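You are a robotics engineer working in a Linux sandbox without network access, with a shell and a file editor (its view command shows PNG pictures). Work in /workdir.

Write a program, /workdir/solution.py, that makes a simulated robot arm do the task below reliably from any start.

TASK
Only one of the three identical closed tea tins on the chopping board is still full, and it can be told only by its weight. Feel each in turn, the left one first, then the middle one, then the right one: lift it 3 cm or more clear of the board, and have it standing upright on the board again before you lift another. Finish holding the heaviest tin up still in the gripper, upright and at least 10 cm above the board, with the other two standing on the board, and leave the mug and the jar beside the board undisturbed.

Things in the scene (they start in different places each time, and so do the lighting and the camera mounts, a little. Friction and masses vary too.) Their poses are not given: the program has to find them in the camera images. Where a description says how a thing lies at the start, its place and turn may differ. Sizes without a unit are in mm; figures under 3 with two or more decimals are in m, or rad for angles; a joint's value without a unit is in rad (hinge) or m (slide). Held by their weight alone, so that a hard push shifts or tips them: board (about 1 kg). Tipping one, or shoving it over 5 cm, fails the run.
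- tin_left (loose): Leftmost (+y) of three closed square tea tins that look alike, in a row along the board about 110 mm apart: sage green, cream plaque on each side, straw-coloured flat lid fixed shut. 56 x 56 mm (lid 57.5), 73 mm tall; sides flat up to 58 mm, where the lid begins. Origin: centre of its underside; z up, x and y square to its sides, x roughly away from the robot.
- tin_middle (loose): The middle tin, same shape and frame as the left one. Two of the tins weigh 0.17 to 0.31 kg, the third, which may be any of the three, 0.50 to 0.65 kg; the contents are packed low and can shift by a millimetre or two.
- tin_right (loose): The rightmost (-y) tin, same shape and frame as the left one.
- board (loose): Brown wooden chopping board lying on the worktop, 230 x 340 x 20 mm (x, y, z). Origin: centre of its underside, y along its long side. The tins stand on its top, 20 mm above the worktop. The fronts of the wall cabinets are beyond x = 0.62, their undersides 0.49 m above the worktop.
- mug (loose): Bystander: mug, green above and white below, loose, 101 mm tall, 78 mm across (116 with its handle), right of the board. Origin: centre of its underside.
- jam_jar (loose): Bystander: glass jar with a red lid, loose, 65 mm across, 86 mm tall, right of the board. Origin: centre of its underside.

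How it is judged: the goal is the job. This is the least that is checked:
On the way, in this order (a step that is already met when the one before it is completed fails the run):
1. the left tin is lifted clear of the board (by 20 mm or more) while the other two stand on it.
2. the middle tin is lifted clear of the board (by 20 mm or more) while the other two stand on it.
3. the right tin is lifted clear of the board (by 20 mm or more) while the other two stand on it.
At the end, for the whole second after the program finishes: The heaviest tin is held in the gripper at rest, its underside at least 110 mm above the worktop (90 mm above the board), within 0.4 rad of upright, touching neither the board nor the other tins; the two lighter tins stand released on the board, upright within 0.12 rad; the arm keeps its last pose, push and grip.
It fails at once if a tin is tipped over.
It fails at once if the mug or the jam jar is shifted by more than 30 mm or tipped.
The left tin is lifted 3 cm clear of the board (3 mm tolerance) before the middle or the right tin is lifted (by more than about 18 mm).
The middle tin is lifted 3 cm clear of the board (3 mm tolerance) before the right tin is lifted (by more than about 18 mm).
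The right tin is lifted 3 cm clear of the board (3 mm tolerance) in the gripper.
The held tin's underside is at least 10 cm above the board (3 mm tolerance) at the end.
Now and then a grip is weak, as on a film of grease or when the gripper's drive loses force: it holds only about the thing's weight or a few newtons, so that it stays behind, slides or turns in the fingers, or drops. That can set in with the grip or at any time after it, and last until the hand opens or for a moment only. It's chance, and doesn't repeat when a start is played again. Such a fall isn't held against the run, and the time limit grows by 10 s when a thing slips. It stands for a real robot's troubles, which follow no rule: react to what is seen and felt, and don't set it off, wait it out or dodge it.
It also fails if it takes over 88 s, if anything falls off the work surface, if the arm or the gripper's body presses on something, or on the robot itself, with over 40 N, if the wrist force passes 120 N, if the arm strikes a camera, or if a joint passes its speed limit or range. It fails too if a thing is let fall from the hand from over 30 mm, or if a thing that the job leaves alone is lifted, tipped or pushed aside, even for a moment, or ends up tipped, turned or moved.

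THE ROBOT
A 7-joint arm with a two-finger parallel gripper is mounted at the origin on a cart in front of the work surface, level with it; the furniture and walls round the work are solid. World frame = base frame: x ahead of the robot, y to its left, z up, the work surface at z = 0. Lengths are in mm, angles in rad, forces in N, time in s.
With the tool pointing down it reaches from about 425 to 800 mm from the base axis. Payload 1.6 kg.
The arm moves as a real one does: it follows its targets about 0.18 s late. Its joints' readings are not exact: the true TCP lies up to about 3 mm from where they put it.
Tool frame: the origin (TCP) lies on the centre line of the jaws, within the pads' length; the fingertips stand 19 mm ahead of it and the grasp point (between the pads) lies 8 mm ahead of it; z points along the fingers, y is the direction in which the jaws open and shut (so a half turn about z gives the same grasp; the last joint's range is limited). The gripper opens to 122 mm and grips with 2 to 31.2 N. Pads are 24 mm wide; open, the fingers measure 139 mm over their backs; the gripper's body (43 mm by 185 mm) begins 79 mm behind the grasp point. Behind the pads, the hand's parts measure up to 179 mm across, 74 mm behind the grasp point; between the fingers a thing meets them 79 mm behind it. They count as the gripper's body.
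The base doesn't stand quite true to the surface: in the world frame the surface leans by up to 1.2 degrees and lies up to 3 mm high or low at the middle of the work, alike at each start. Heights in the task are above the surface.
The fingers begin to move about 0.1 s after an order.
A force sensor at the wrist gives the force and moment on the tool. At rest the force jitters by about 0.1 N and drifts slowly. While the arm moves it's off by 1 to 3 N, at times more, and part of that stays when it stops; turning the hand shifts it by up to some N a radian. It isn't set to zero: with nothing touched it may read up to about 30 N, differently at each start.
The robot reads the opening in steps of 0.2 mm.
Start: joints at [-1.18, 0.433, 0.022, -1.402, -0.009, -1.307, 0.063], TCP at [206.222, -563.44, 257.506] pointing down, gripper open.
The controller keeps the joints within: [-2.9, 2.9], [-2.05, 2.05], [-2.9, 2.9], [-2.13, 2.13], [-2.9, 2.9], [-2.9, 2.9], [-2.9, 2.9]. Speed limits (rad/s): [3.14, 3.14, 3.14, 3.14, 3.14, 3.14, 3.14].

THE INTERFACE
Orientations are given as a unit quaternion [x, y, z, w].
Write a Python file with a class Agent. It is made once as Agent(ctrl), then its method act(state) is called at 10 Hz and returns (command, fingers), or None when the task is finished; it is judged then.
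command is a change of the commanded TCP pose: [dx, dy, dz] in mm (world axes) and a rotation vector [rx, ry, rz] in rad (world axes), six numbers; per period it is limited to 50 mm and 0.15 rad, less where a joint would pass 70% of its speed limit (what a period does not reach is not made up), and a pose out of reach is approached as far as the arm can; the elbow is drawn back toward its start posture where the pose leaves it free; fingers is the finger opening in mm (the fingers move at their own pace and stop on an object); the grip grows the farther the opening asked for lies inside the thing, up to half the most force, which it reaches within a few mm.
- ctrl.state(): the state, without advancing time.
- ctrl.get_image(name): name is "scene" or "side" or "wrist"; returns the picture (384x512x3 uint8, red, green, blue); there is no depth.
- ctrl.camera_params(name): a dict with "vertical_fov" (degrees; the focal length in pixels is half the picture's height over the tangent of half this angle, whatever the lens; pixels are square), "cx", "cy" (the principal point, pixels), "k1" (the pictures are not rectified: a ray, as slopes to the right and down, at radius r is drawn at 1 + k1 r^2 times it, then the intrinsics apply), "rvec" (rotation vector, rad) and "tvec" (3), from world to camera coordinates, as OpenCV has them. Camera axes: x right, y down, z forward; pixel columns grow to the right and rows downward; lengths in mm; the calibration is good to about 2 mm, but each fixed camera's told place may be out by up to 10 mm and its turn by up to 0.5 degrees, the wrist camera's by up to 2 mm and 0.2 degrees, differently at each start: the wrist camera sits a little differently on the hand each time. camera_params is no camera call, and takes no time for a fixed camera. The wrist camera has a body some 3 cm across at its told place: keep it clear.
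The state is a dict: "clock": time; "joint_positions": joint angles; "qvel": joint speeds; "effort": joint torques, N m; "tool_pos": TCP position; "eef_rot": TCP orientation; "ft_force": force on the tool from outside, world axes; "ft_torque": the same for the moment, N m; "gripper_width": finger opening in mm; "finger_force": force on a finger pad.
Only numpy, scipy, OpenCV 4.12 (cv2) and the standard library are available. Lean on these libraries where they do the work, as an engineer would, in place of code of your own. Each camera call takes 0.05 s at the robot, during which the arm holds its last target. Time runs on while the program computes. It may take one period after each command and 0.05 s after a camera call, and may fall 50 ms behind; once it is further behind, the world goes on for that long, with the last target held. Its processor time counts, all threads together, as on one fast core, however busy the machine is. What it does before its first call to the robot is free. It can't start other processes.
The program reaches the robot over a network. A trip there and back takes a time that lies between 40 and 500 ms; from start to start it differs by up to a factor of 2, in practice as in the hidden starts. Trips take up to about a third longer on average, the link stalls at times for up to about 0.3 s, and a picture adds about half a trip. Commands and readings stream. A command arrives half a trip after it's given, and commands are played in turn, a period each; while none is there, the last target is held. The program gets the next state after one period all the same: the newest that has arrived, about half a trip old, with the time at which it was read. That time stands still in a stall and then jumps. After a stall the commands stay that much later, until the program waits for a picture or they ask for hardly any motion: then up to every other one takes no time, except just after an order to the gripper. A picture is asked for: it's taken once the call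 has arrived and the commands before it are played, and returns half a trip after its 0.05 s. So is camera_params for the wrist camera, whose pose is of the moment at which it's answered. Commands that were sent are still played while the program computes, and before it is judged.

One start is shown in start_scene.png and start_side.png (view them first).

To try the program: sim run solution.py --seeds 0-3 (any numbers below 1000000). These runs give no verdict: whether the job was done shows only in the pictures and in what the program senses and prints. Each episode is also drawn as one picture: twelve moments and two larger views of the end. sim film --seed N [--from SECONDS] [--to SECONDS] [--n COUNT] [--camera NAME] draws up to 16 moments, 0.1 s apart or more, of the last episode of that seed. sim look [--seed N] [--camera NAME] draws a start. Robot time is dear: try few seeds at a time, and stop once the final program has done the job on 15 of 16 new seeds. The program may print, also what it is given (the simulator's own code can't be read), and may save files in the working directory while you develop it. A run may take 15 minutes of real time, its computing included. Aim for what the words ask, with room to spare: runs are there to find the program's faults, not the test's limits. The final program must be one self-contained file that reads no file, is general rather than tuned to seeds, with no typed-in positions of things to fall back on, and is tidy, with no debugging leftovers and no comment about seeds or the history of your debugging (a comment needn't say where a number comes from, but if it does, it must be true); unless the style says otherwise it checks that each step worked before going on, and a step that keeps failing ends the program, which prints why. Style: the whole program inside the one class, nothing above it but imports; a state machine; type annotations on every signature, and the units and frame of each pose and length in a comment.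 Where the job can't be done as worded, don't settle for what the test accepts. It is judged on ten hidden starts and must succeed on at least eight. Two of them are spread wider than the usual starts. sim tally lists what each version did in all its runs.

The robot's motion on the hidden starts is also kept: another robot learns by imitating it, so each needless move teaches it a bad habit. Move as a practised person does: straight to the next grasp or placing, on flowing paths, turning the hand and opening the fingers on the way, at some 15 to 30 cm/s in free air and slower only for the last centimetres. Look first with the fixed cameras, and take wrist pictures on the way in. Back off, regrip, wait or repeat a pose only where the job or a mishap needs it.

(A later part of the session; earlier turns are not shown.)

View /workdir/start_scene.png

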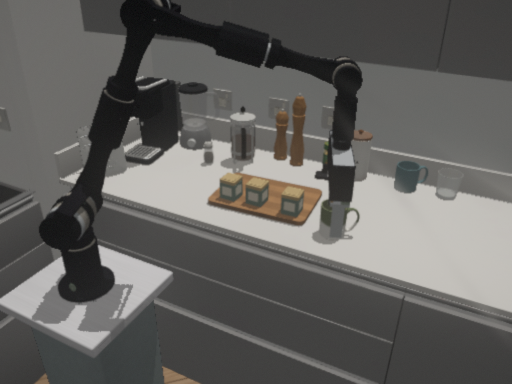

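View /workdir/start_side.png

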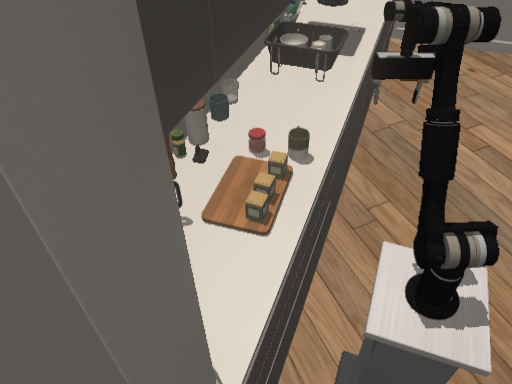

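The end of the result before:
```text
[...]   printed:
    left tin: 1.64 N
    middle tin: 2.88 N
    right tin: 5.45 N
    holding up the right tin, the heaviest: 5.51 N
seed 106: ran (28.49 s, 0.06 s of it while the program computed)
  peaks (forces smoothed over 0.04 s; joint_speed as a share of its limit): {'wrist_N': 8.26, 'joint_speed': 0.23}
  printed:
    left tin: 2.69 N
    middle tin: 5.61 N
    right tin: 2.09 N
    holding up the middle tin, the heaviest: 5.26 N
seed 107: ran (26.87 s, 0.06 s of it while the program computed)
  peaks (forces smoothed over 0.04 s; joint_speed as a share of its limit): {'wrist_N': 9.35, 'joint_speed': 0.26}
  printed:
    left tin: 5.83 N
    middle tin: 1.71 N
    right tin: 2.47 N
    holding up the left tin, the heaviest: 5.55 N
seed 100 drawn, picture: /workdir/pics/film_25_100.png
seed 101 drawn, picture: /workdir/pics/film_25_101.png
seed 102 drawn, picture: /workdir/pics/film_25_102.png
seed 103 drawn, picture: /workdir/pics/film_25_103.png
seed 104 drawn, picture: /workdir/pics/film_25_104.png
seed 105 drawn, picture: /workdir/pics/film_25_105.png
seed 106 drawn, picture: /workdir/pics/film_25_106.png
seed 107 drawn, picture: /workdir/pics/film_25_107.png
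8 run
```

```bash
cd /workdir; cat > dev/ends.py <<'E'
import sys,cv2,numpy as np
t=[cv2.resize(cv2.imread(f)[675:],None,fx=.75,fy=.75,interpolation=cv2.INTER_AREA) for f in sys.argv[1:]]
cv2.imwrite('dev/a.png',np.vstack([np.hstack(t[i:i+2]) for i in range(0,len(t),2)]))
E
python3 dev/ends.py pics/film_25_10*.png
```

View /workdir/dev/a.png

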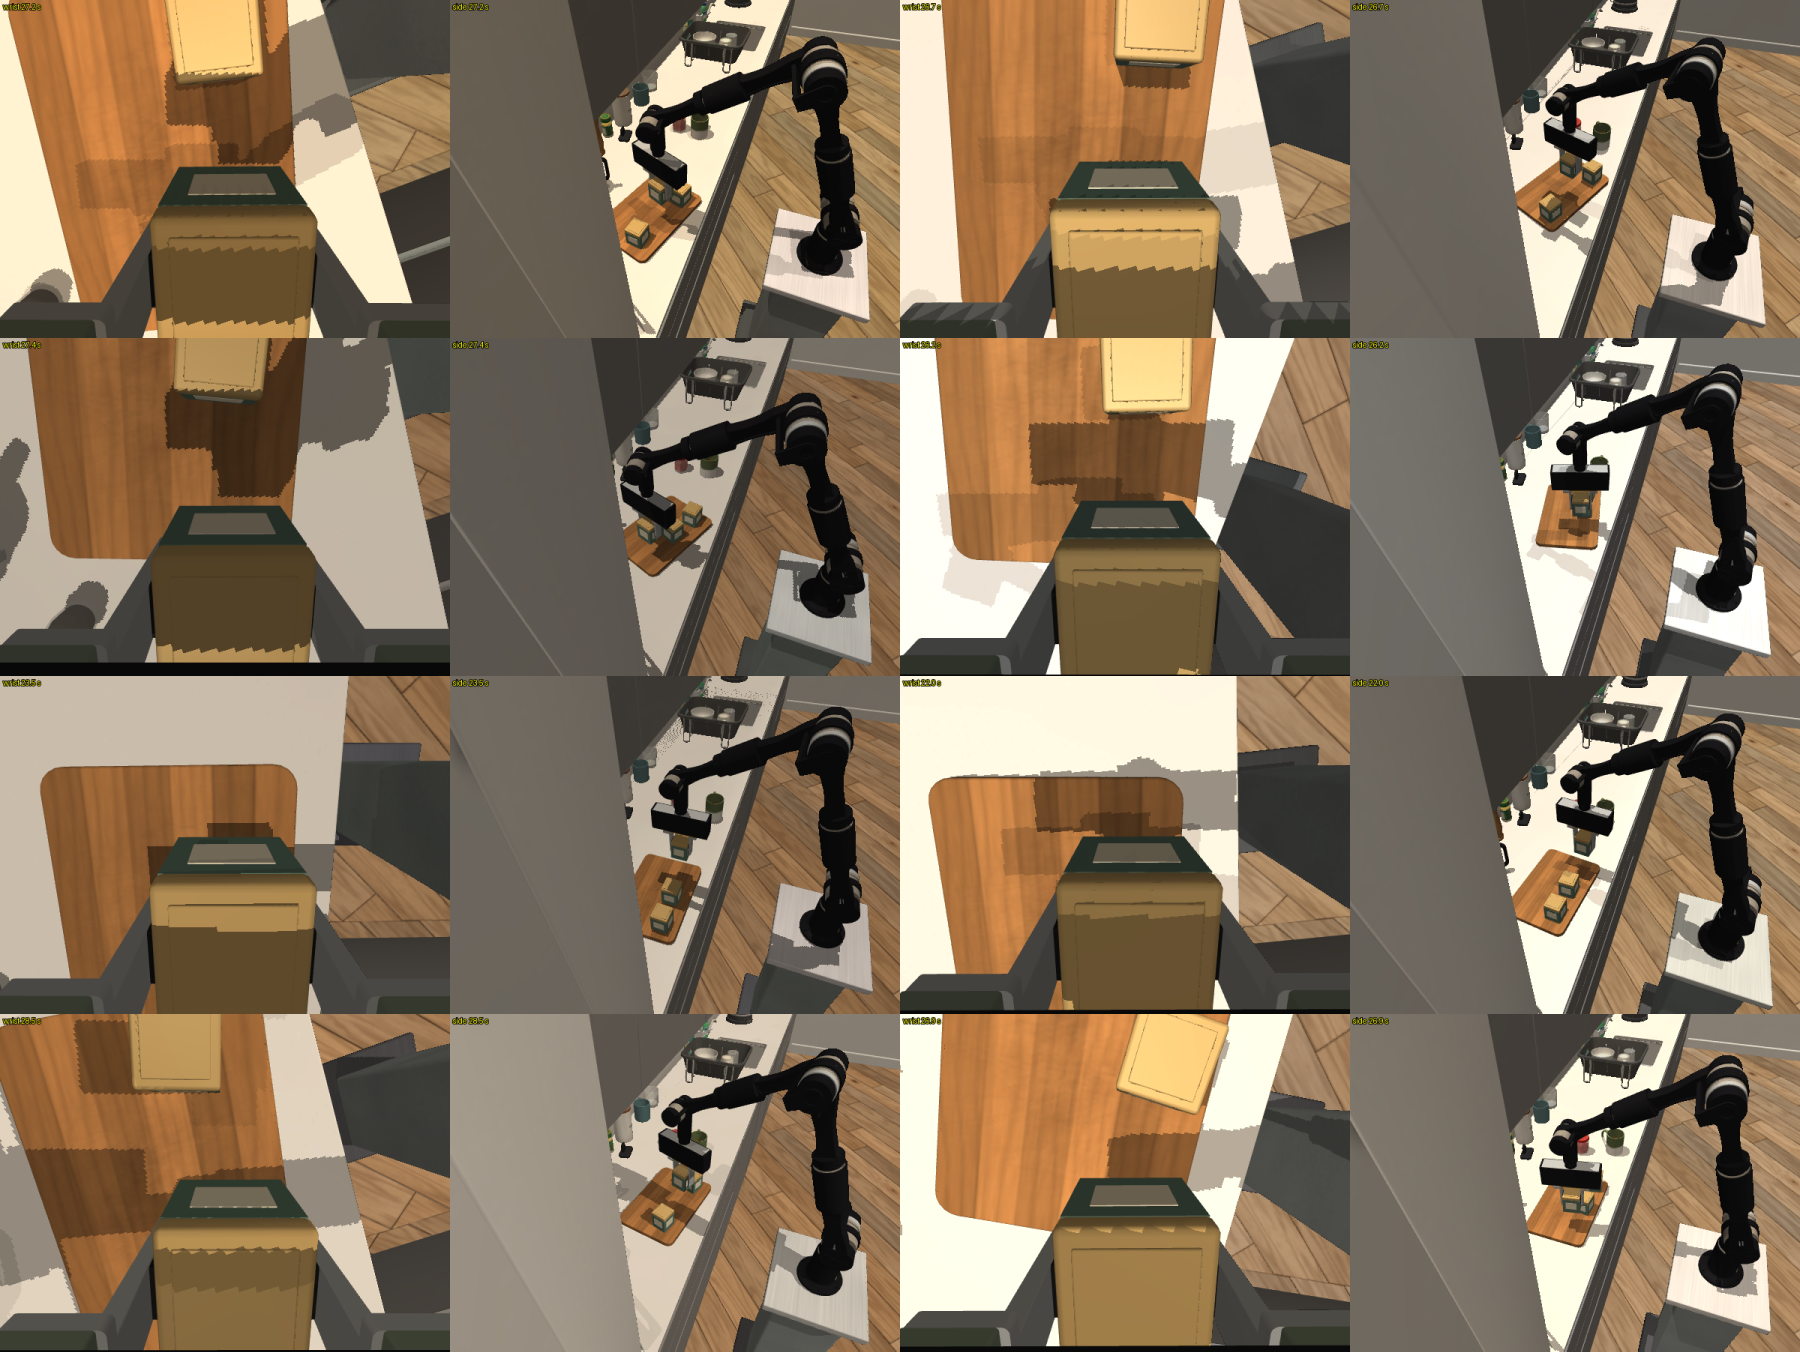

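```bash
cd /workdir; sim run solution.py --seeds 108-115; python3 dev/ends.py $(ls -t pics/film_*_1[01]?.png | head -8 | sort)
```

View /workdir/dev/a.png

```text
seed 108: ran (21.71 s, 0.07 s of it while the program computed)
  peaks (forces smoothed over 0.04 s; joint_speed as a share of its limit): {'wrist_N': 6.46, 'joint_speed': 0.23}
  printed:
    left tin: 1.64 N
    middle tin: 2.86 N
    right tin: 5.71 N
    holding up the right tin, the heaviest: 5.64 N
seed 109: ran (27.03 s, 0.05 s of it while the program computed)
  peaks (forces smoothed over 0.04 s; joint_speed as a share of its limit): {'wrist_N': 8.09, 'joint_speed': 0.26}
  printed:
    left tin: 2.88 N
    middle tin: 4.68 N
    right tin: 1.95 N
    holding up the middle tin, the heaviest: 4.77 N
seed 110: ran (27.02 s, 0.05 s of it while the program computed)
  peaks (forces smoothed over 0.04 s; joint_speed as a share of its limit): {'wrist_N': 11.14, 'joint_speed': 0.26}
  printed:
    left tin: 2.05 N
    middle tin: 5.53 N
    right tin: 2.41 N
    holding up the middle tin, the heaviest: 4.68 N
seed 111: ran (26.87 s, 0.07 s of it while the program computed)
  peaks (forces smoothed over 0.04 s; joint_speed as a share of its limit): {'wrist_N': 7.88, 'joint_speed': 0.25}
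  printed:
    left tin: 5.06 N
    middle tin: 2.75 N
    right tin: 1.98 N
    holding up the left tin, the heaviest: 5.36 N
seed 112: ran (27.81 s, 0.12 s of it while the program computed)
  peaks (forces smoothed over 0.04 s; joint_speed as a share of its limit): {'wrist_N': 8.02, 'joint_speed': 0.24}
  printed:
    left tin: 5.34 N
    middle tin: 1.39 N
    right tin: 2.65 N
    holding up the left tin, the heaviest: 5.53 N
seed 113: ran (28.91 s, 0.06 s of it while the program computed)
  peaks (forces smoothed over 0.04 s; joint_speed as a share of its limit): {'wrist_N': 6.7, 'joint_speed': 0.25}
  printed:
    left tin: 5.30 N
    middle tin: 3.14 N
    right tin: 2.13 N
    holding up the left tin, the heaviest: 5.20 N
seed 114: ran (21.55 s)
  peaks (forces smoothed over 0.04 s; joint_speed as a share of its limit): {'wrist_N': 27.37, 'joint_speed': 0.29}
  printed:
    left tin: 1.93 N
    middle tin: 2.83 N
    right tin: 5.17 N
    holding up the right tin, the heaviest: 5.53 N
seed 115: ran (25.43 s)
  peaks (forces smoothed over 0.04 s; joint_speed as a share of its limit): {'wrist_N': 7.27, 'joint_speed': 0.21}
  printed:
    left tin: 1.96 N
    middle tin: 5.26 N
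    right tin: 2.67 N
    holding up the middle tin, the heaviest: 5.49 N
seed 108 drawn, picture: /workdir/pics/film_33_108.png
seed 109 drawn, picture: /workdir/pics/film_33_109.png
seed 110 drawn, picture: /workdir/pics/film_33_110.png
seed 111 drawn, picture: /workdir/pics/film_33_111.png
seed 112 drawn, picture: /workdir/pics/film_33_112.png
seed 113 drawn, picture: /workdir/pics/film_33_113.png
seed 114 drawn, picture: /workdir/pics/film_33_114.png
seed 115 drawn, picture: /workdir/pics/film_33_115.png
8 run
```

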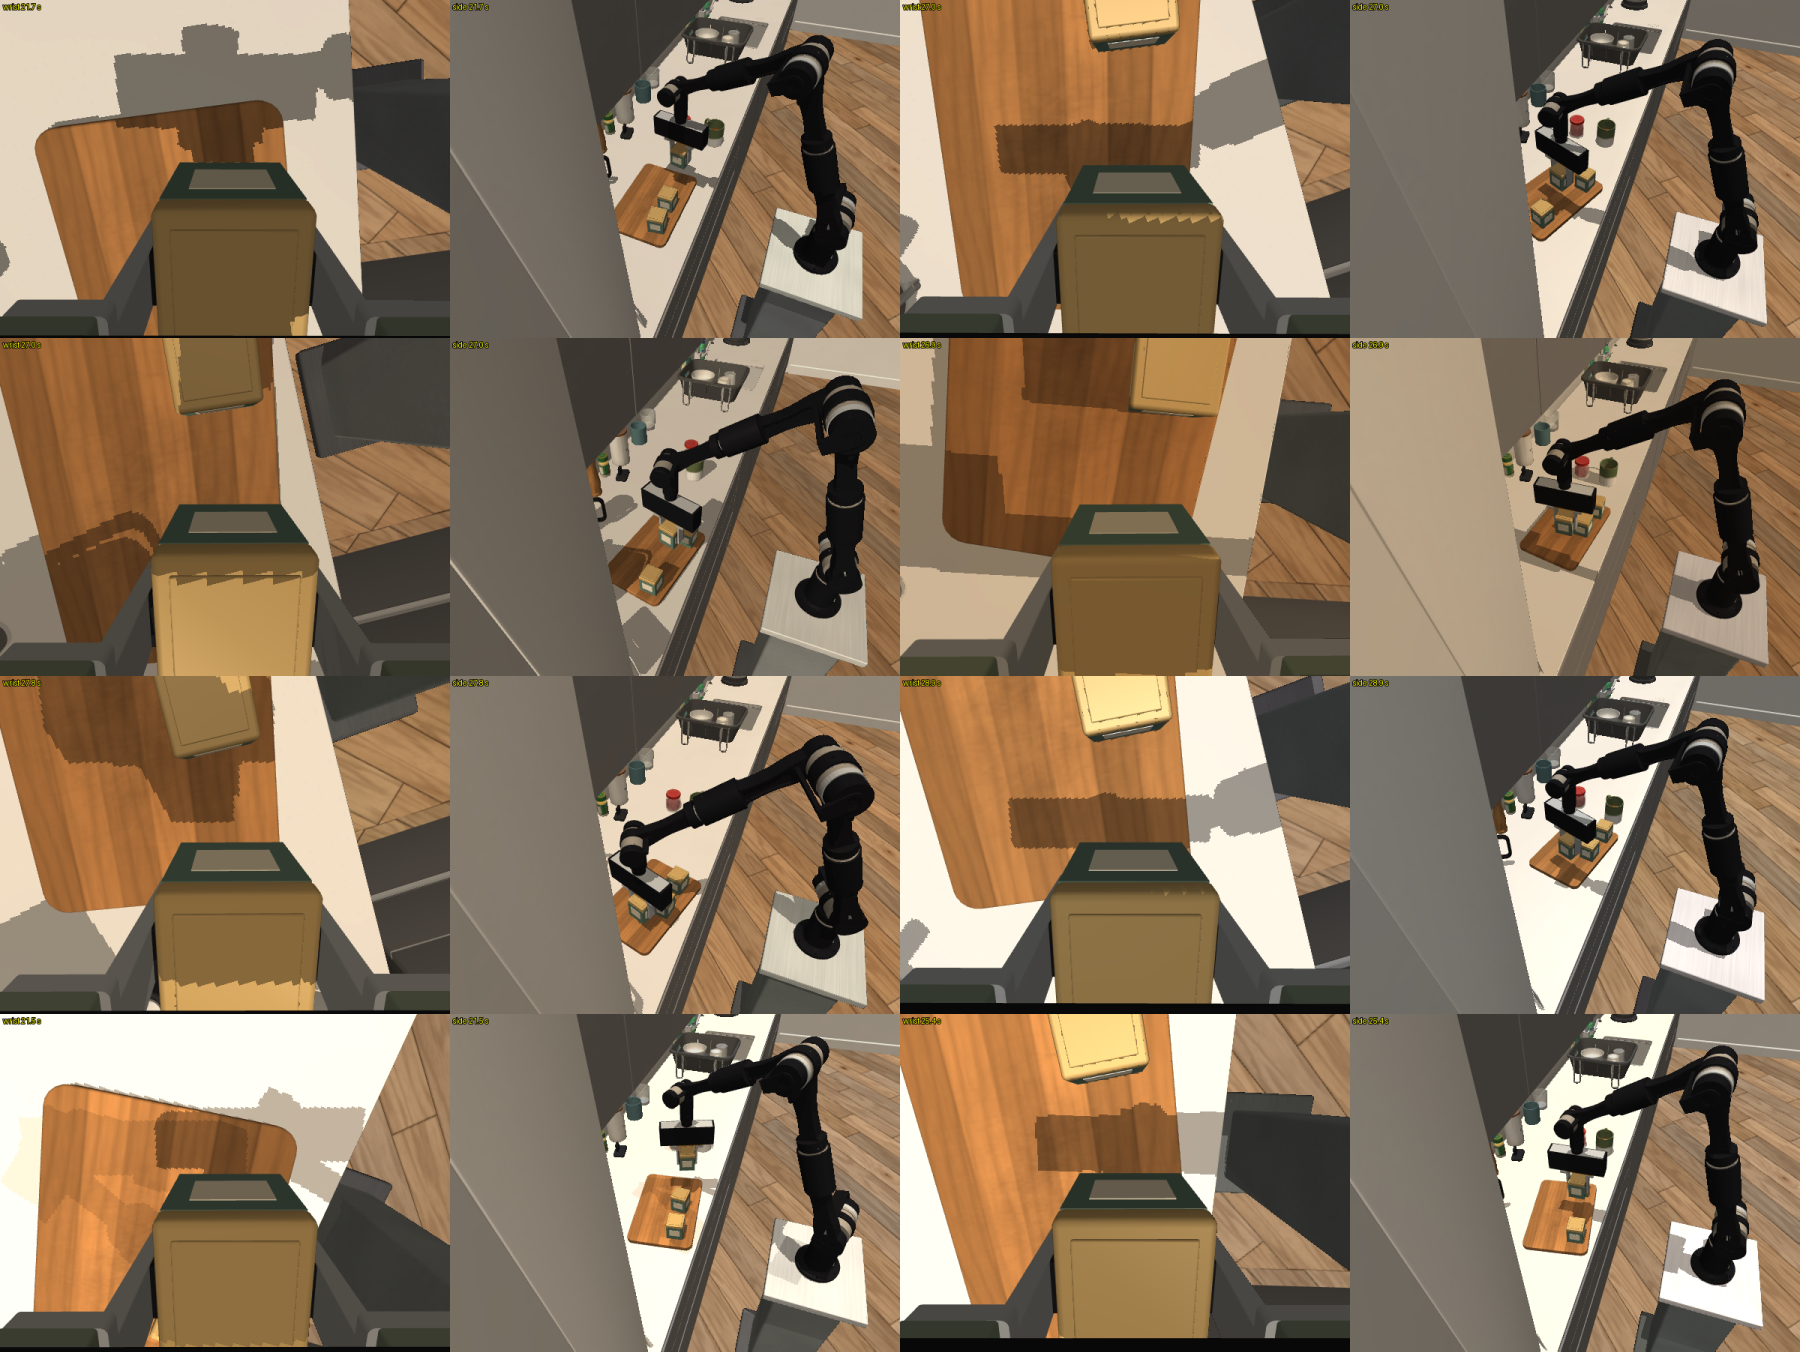

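```bash
cd /workdir; sim film --seed 114 --from 5 --to 17 --n 16 --camera wrist; sim tally
```

```text
picture: /workdir/pics/part_0_114.png
version 1, probe.py: 8 runs, on seeds 0-7; peak wrist force 1 N, highest fall 0 mm, largest shift of a thing to be left alone 0 mm
version 2, exp1.py: 2 runs, on seeds 0-1; peak wrist force 6 N, highest fall 0 mm, largest shift of a thing to be left alone 10 mm
version 3, logged.py: 4 runs, on seeds 2-5; peak wrist force 10 N, highest fall 1 mm, largest shift of a thing to be left alone 114 mm
version 4, injected.py: 2 runs, on seeds 6-7; peak wrist force 6 N, highest fall 32 mm, largest shift of a thing to be left alone 116 mm
version 5, injected.py: 1 runs, on seeds 6; peak wrist force 11 N, highest fall 33 mm, largest shift of a thing to be left alone 114 mm
version 6, solution.py as it stands: 16 runs, on seeds 100-115; peak wrist force 27 N, highest fall 2 mm, largest shift of a thing to be left alone 114 mm
```

View /workdir/pics/part_0_114.png

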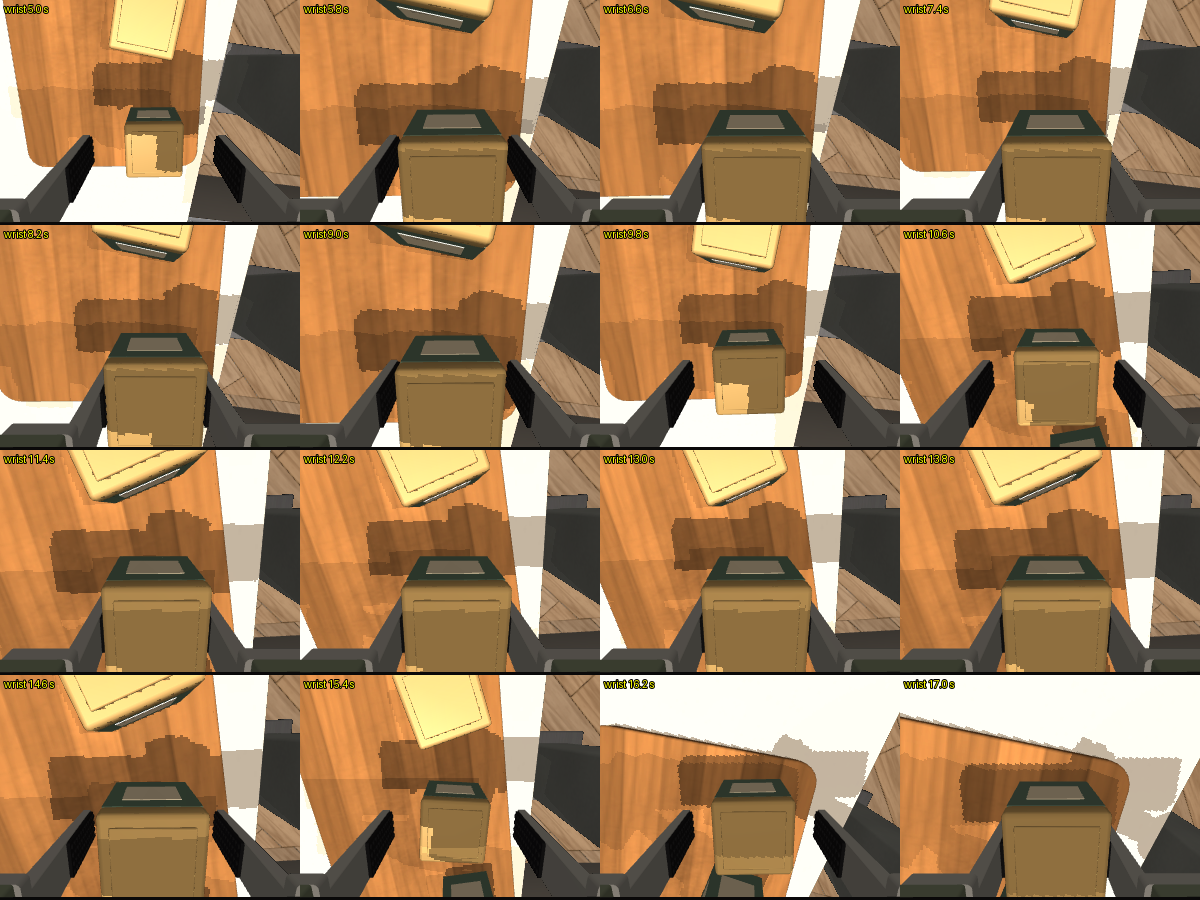

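```bash
cd /workdir; for s in 114 104 101; do sim film --seed $s --from 0 --to 27 --n 4 --camera scene; done; python3 - <<'E'
import cv2,glob,os,numpy as np
f=sorted(glob.glob('pics/part_*'),key=os.path.getmtime)[-3:]
t=[cv2.imread(x) for x in f];print([x.shape for x in t]);cv2.imwrite('dev/a.png',np.hstack(t) if t[0].shape[0]>500 else np.vstack(t))
E
```

View /workdir/dev/a.png

```text
picture: /workdir/pics/part_1_114.png
picture: /workdir/pics/part_2_104.png
picture: /workdir/pics/part_3_101.png
[(900, 1200, 3), (900, 1200, 3), (900, 1200, 3)]
```

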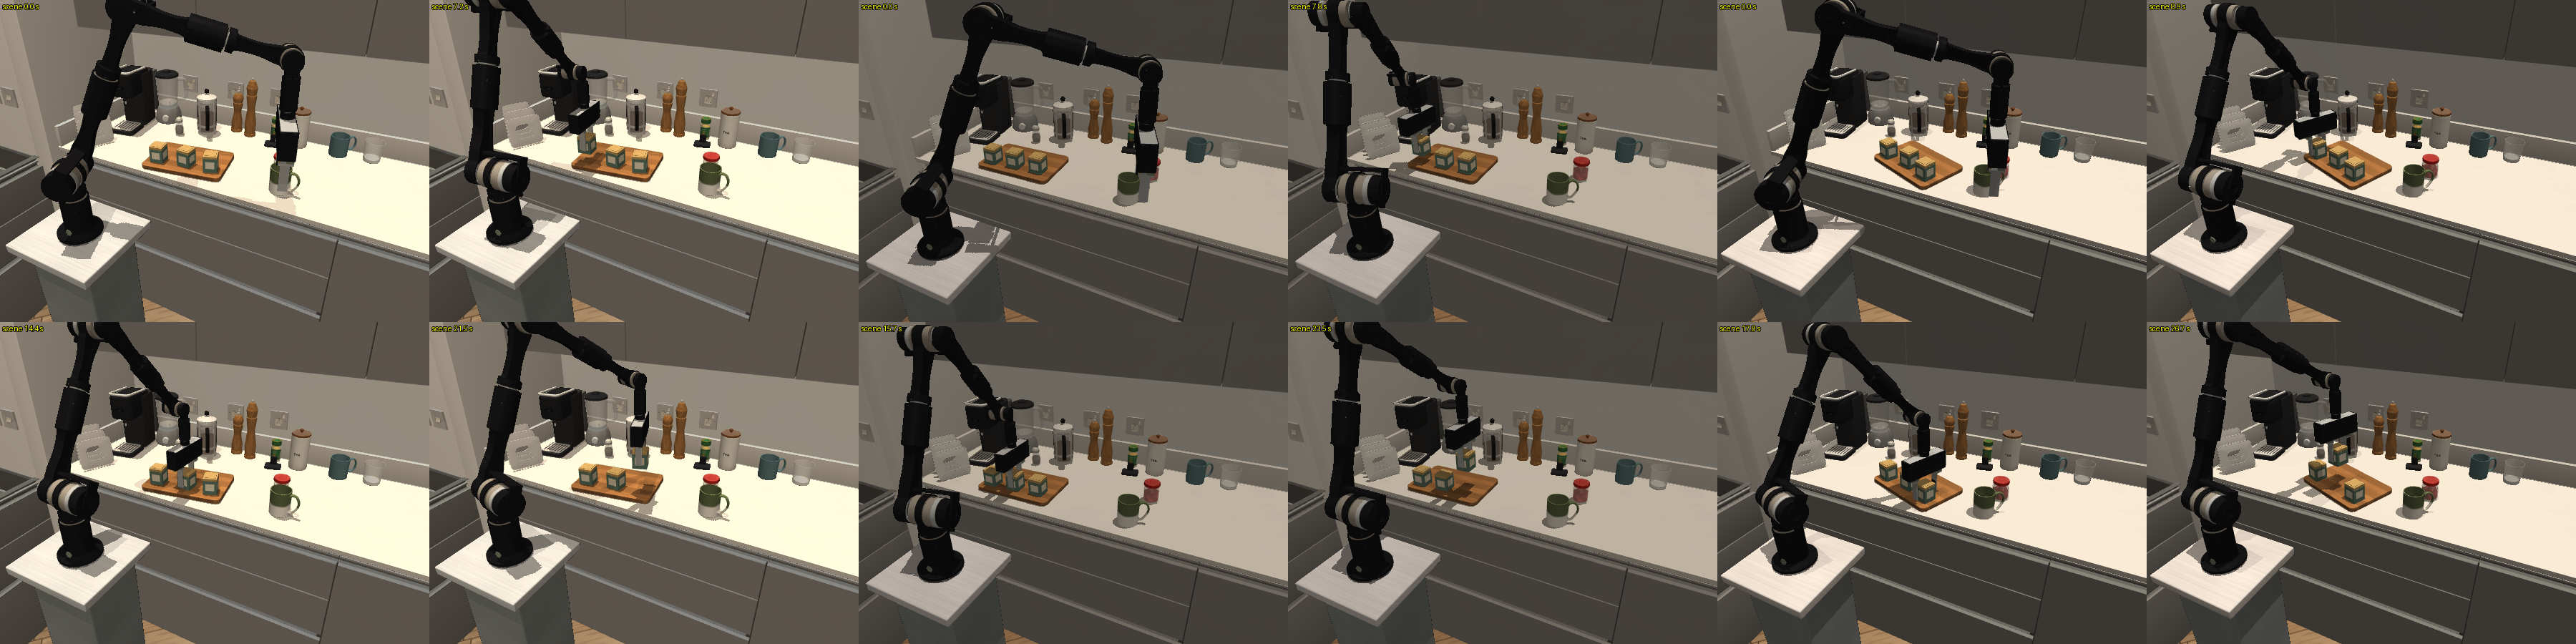

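```bash
cd /workdir; mv probe.py exp1.py logged.py injected.py dev/; rm -rf __pycache__; ls; sim tally | tail -1
```

```text
dev
pics
solution.py
start_scene.png
start_side.png
version 6, solution.py as it stands: 16 runs, on seeds 100-115; peak wrist force 27 N, highest fall 2 mm, largest shift of a thing to be left alone 114 mm
```

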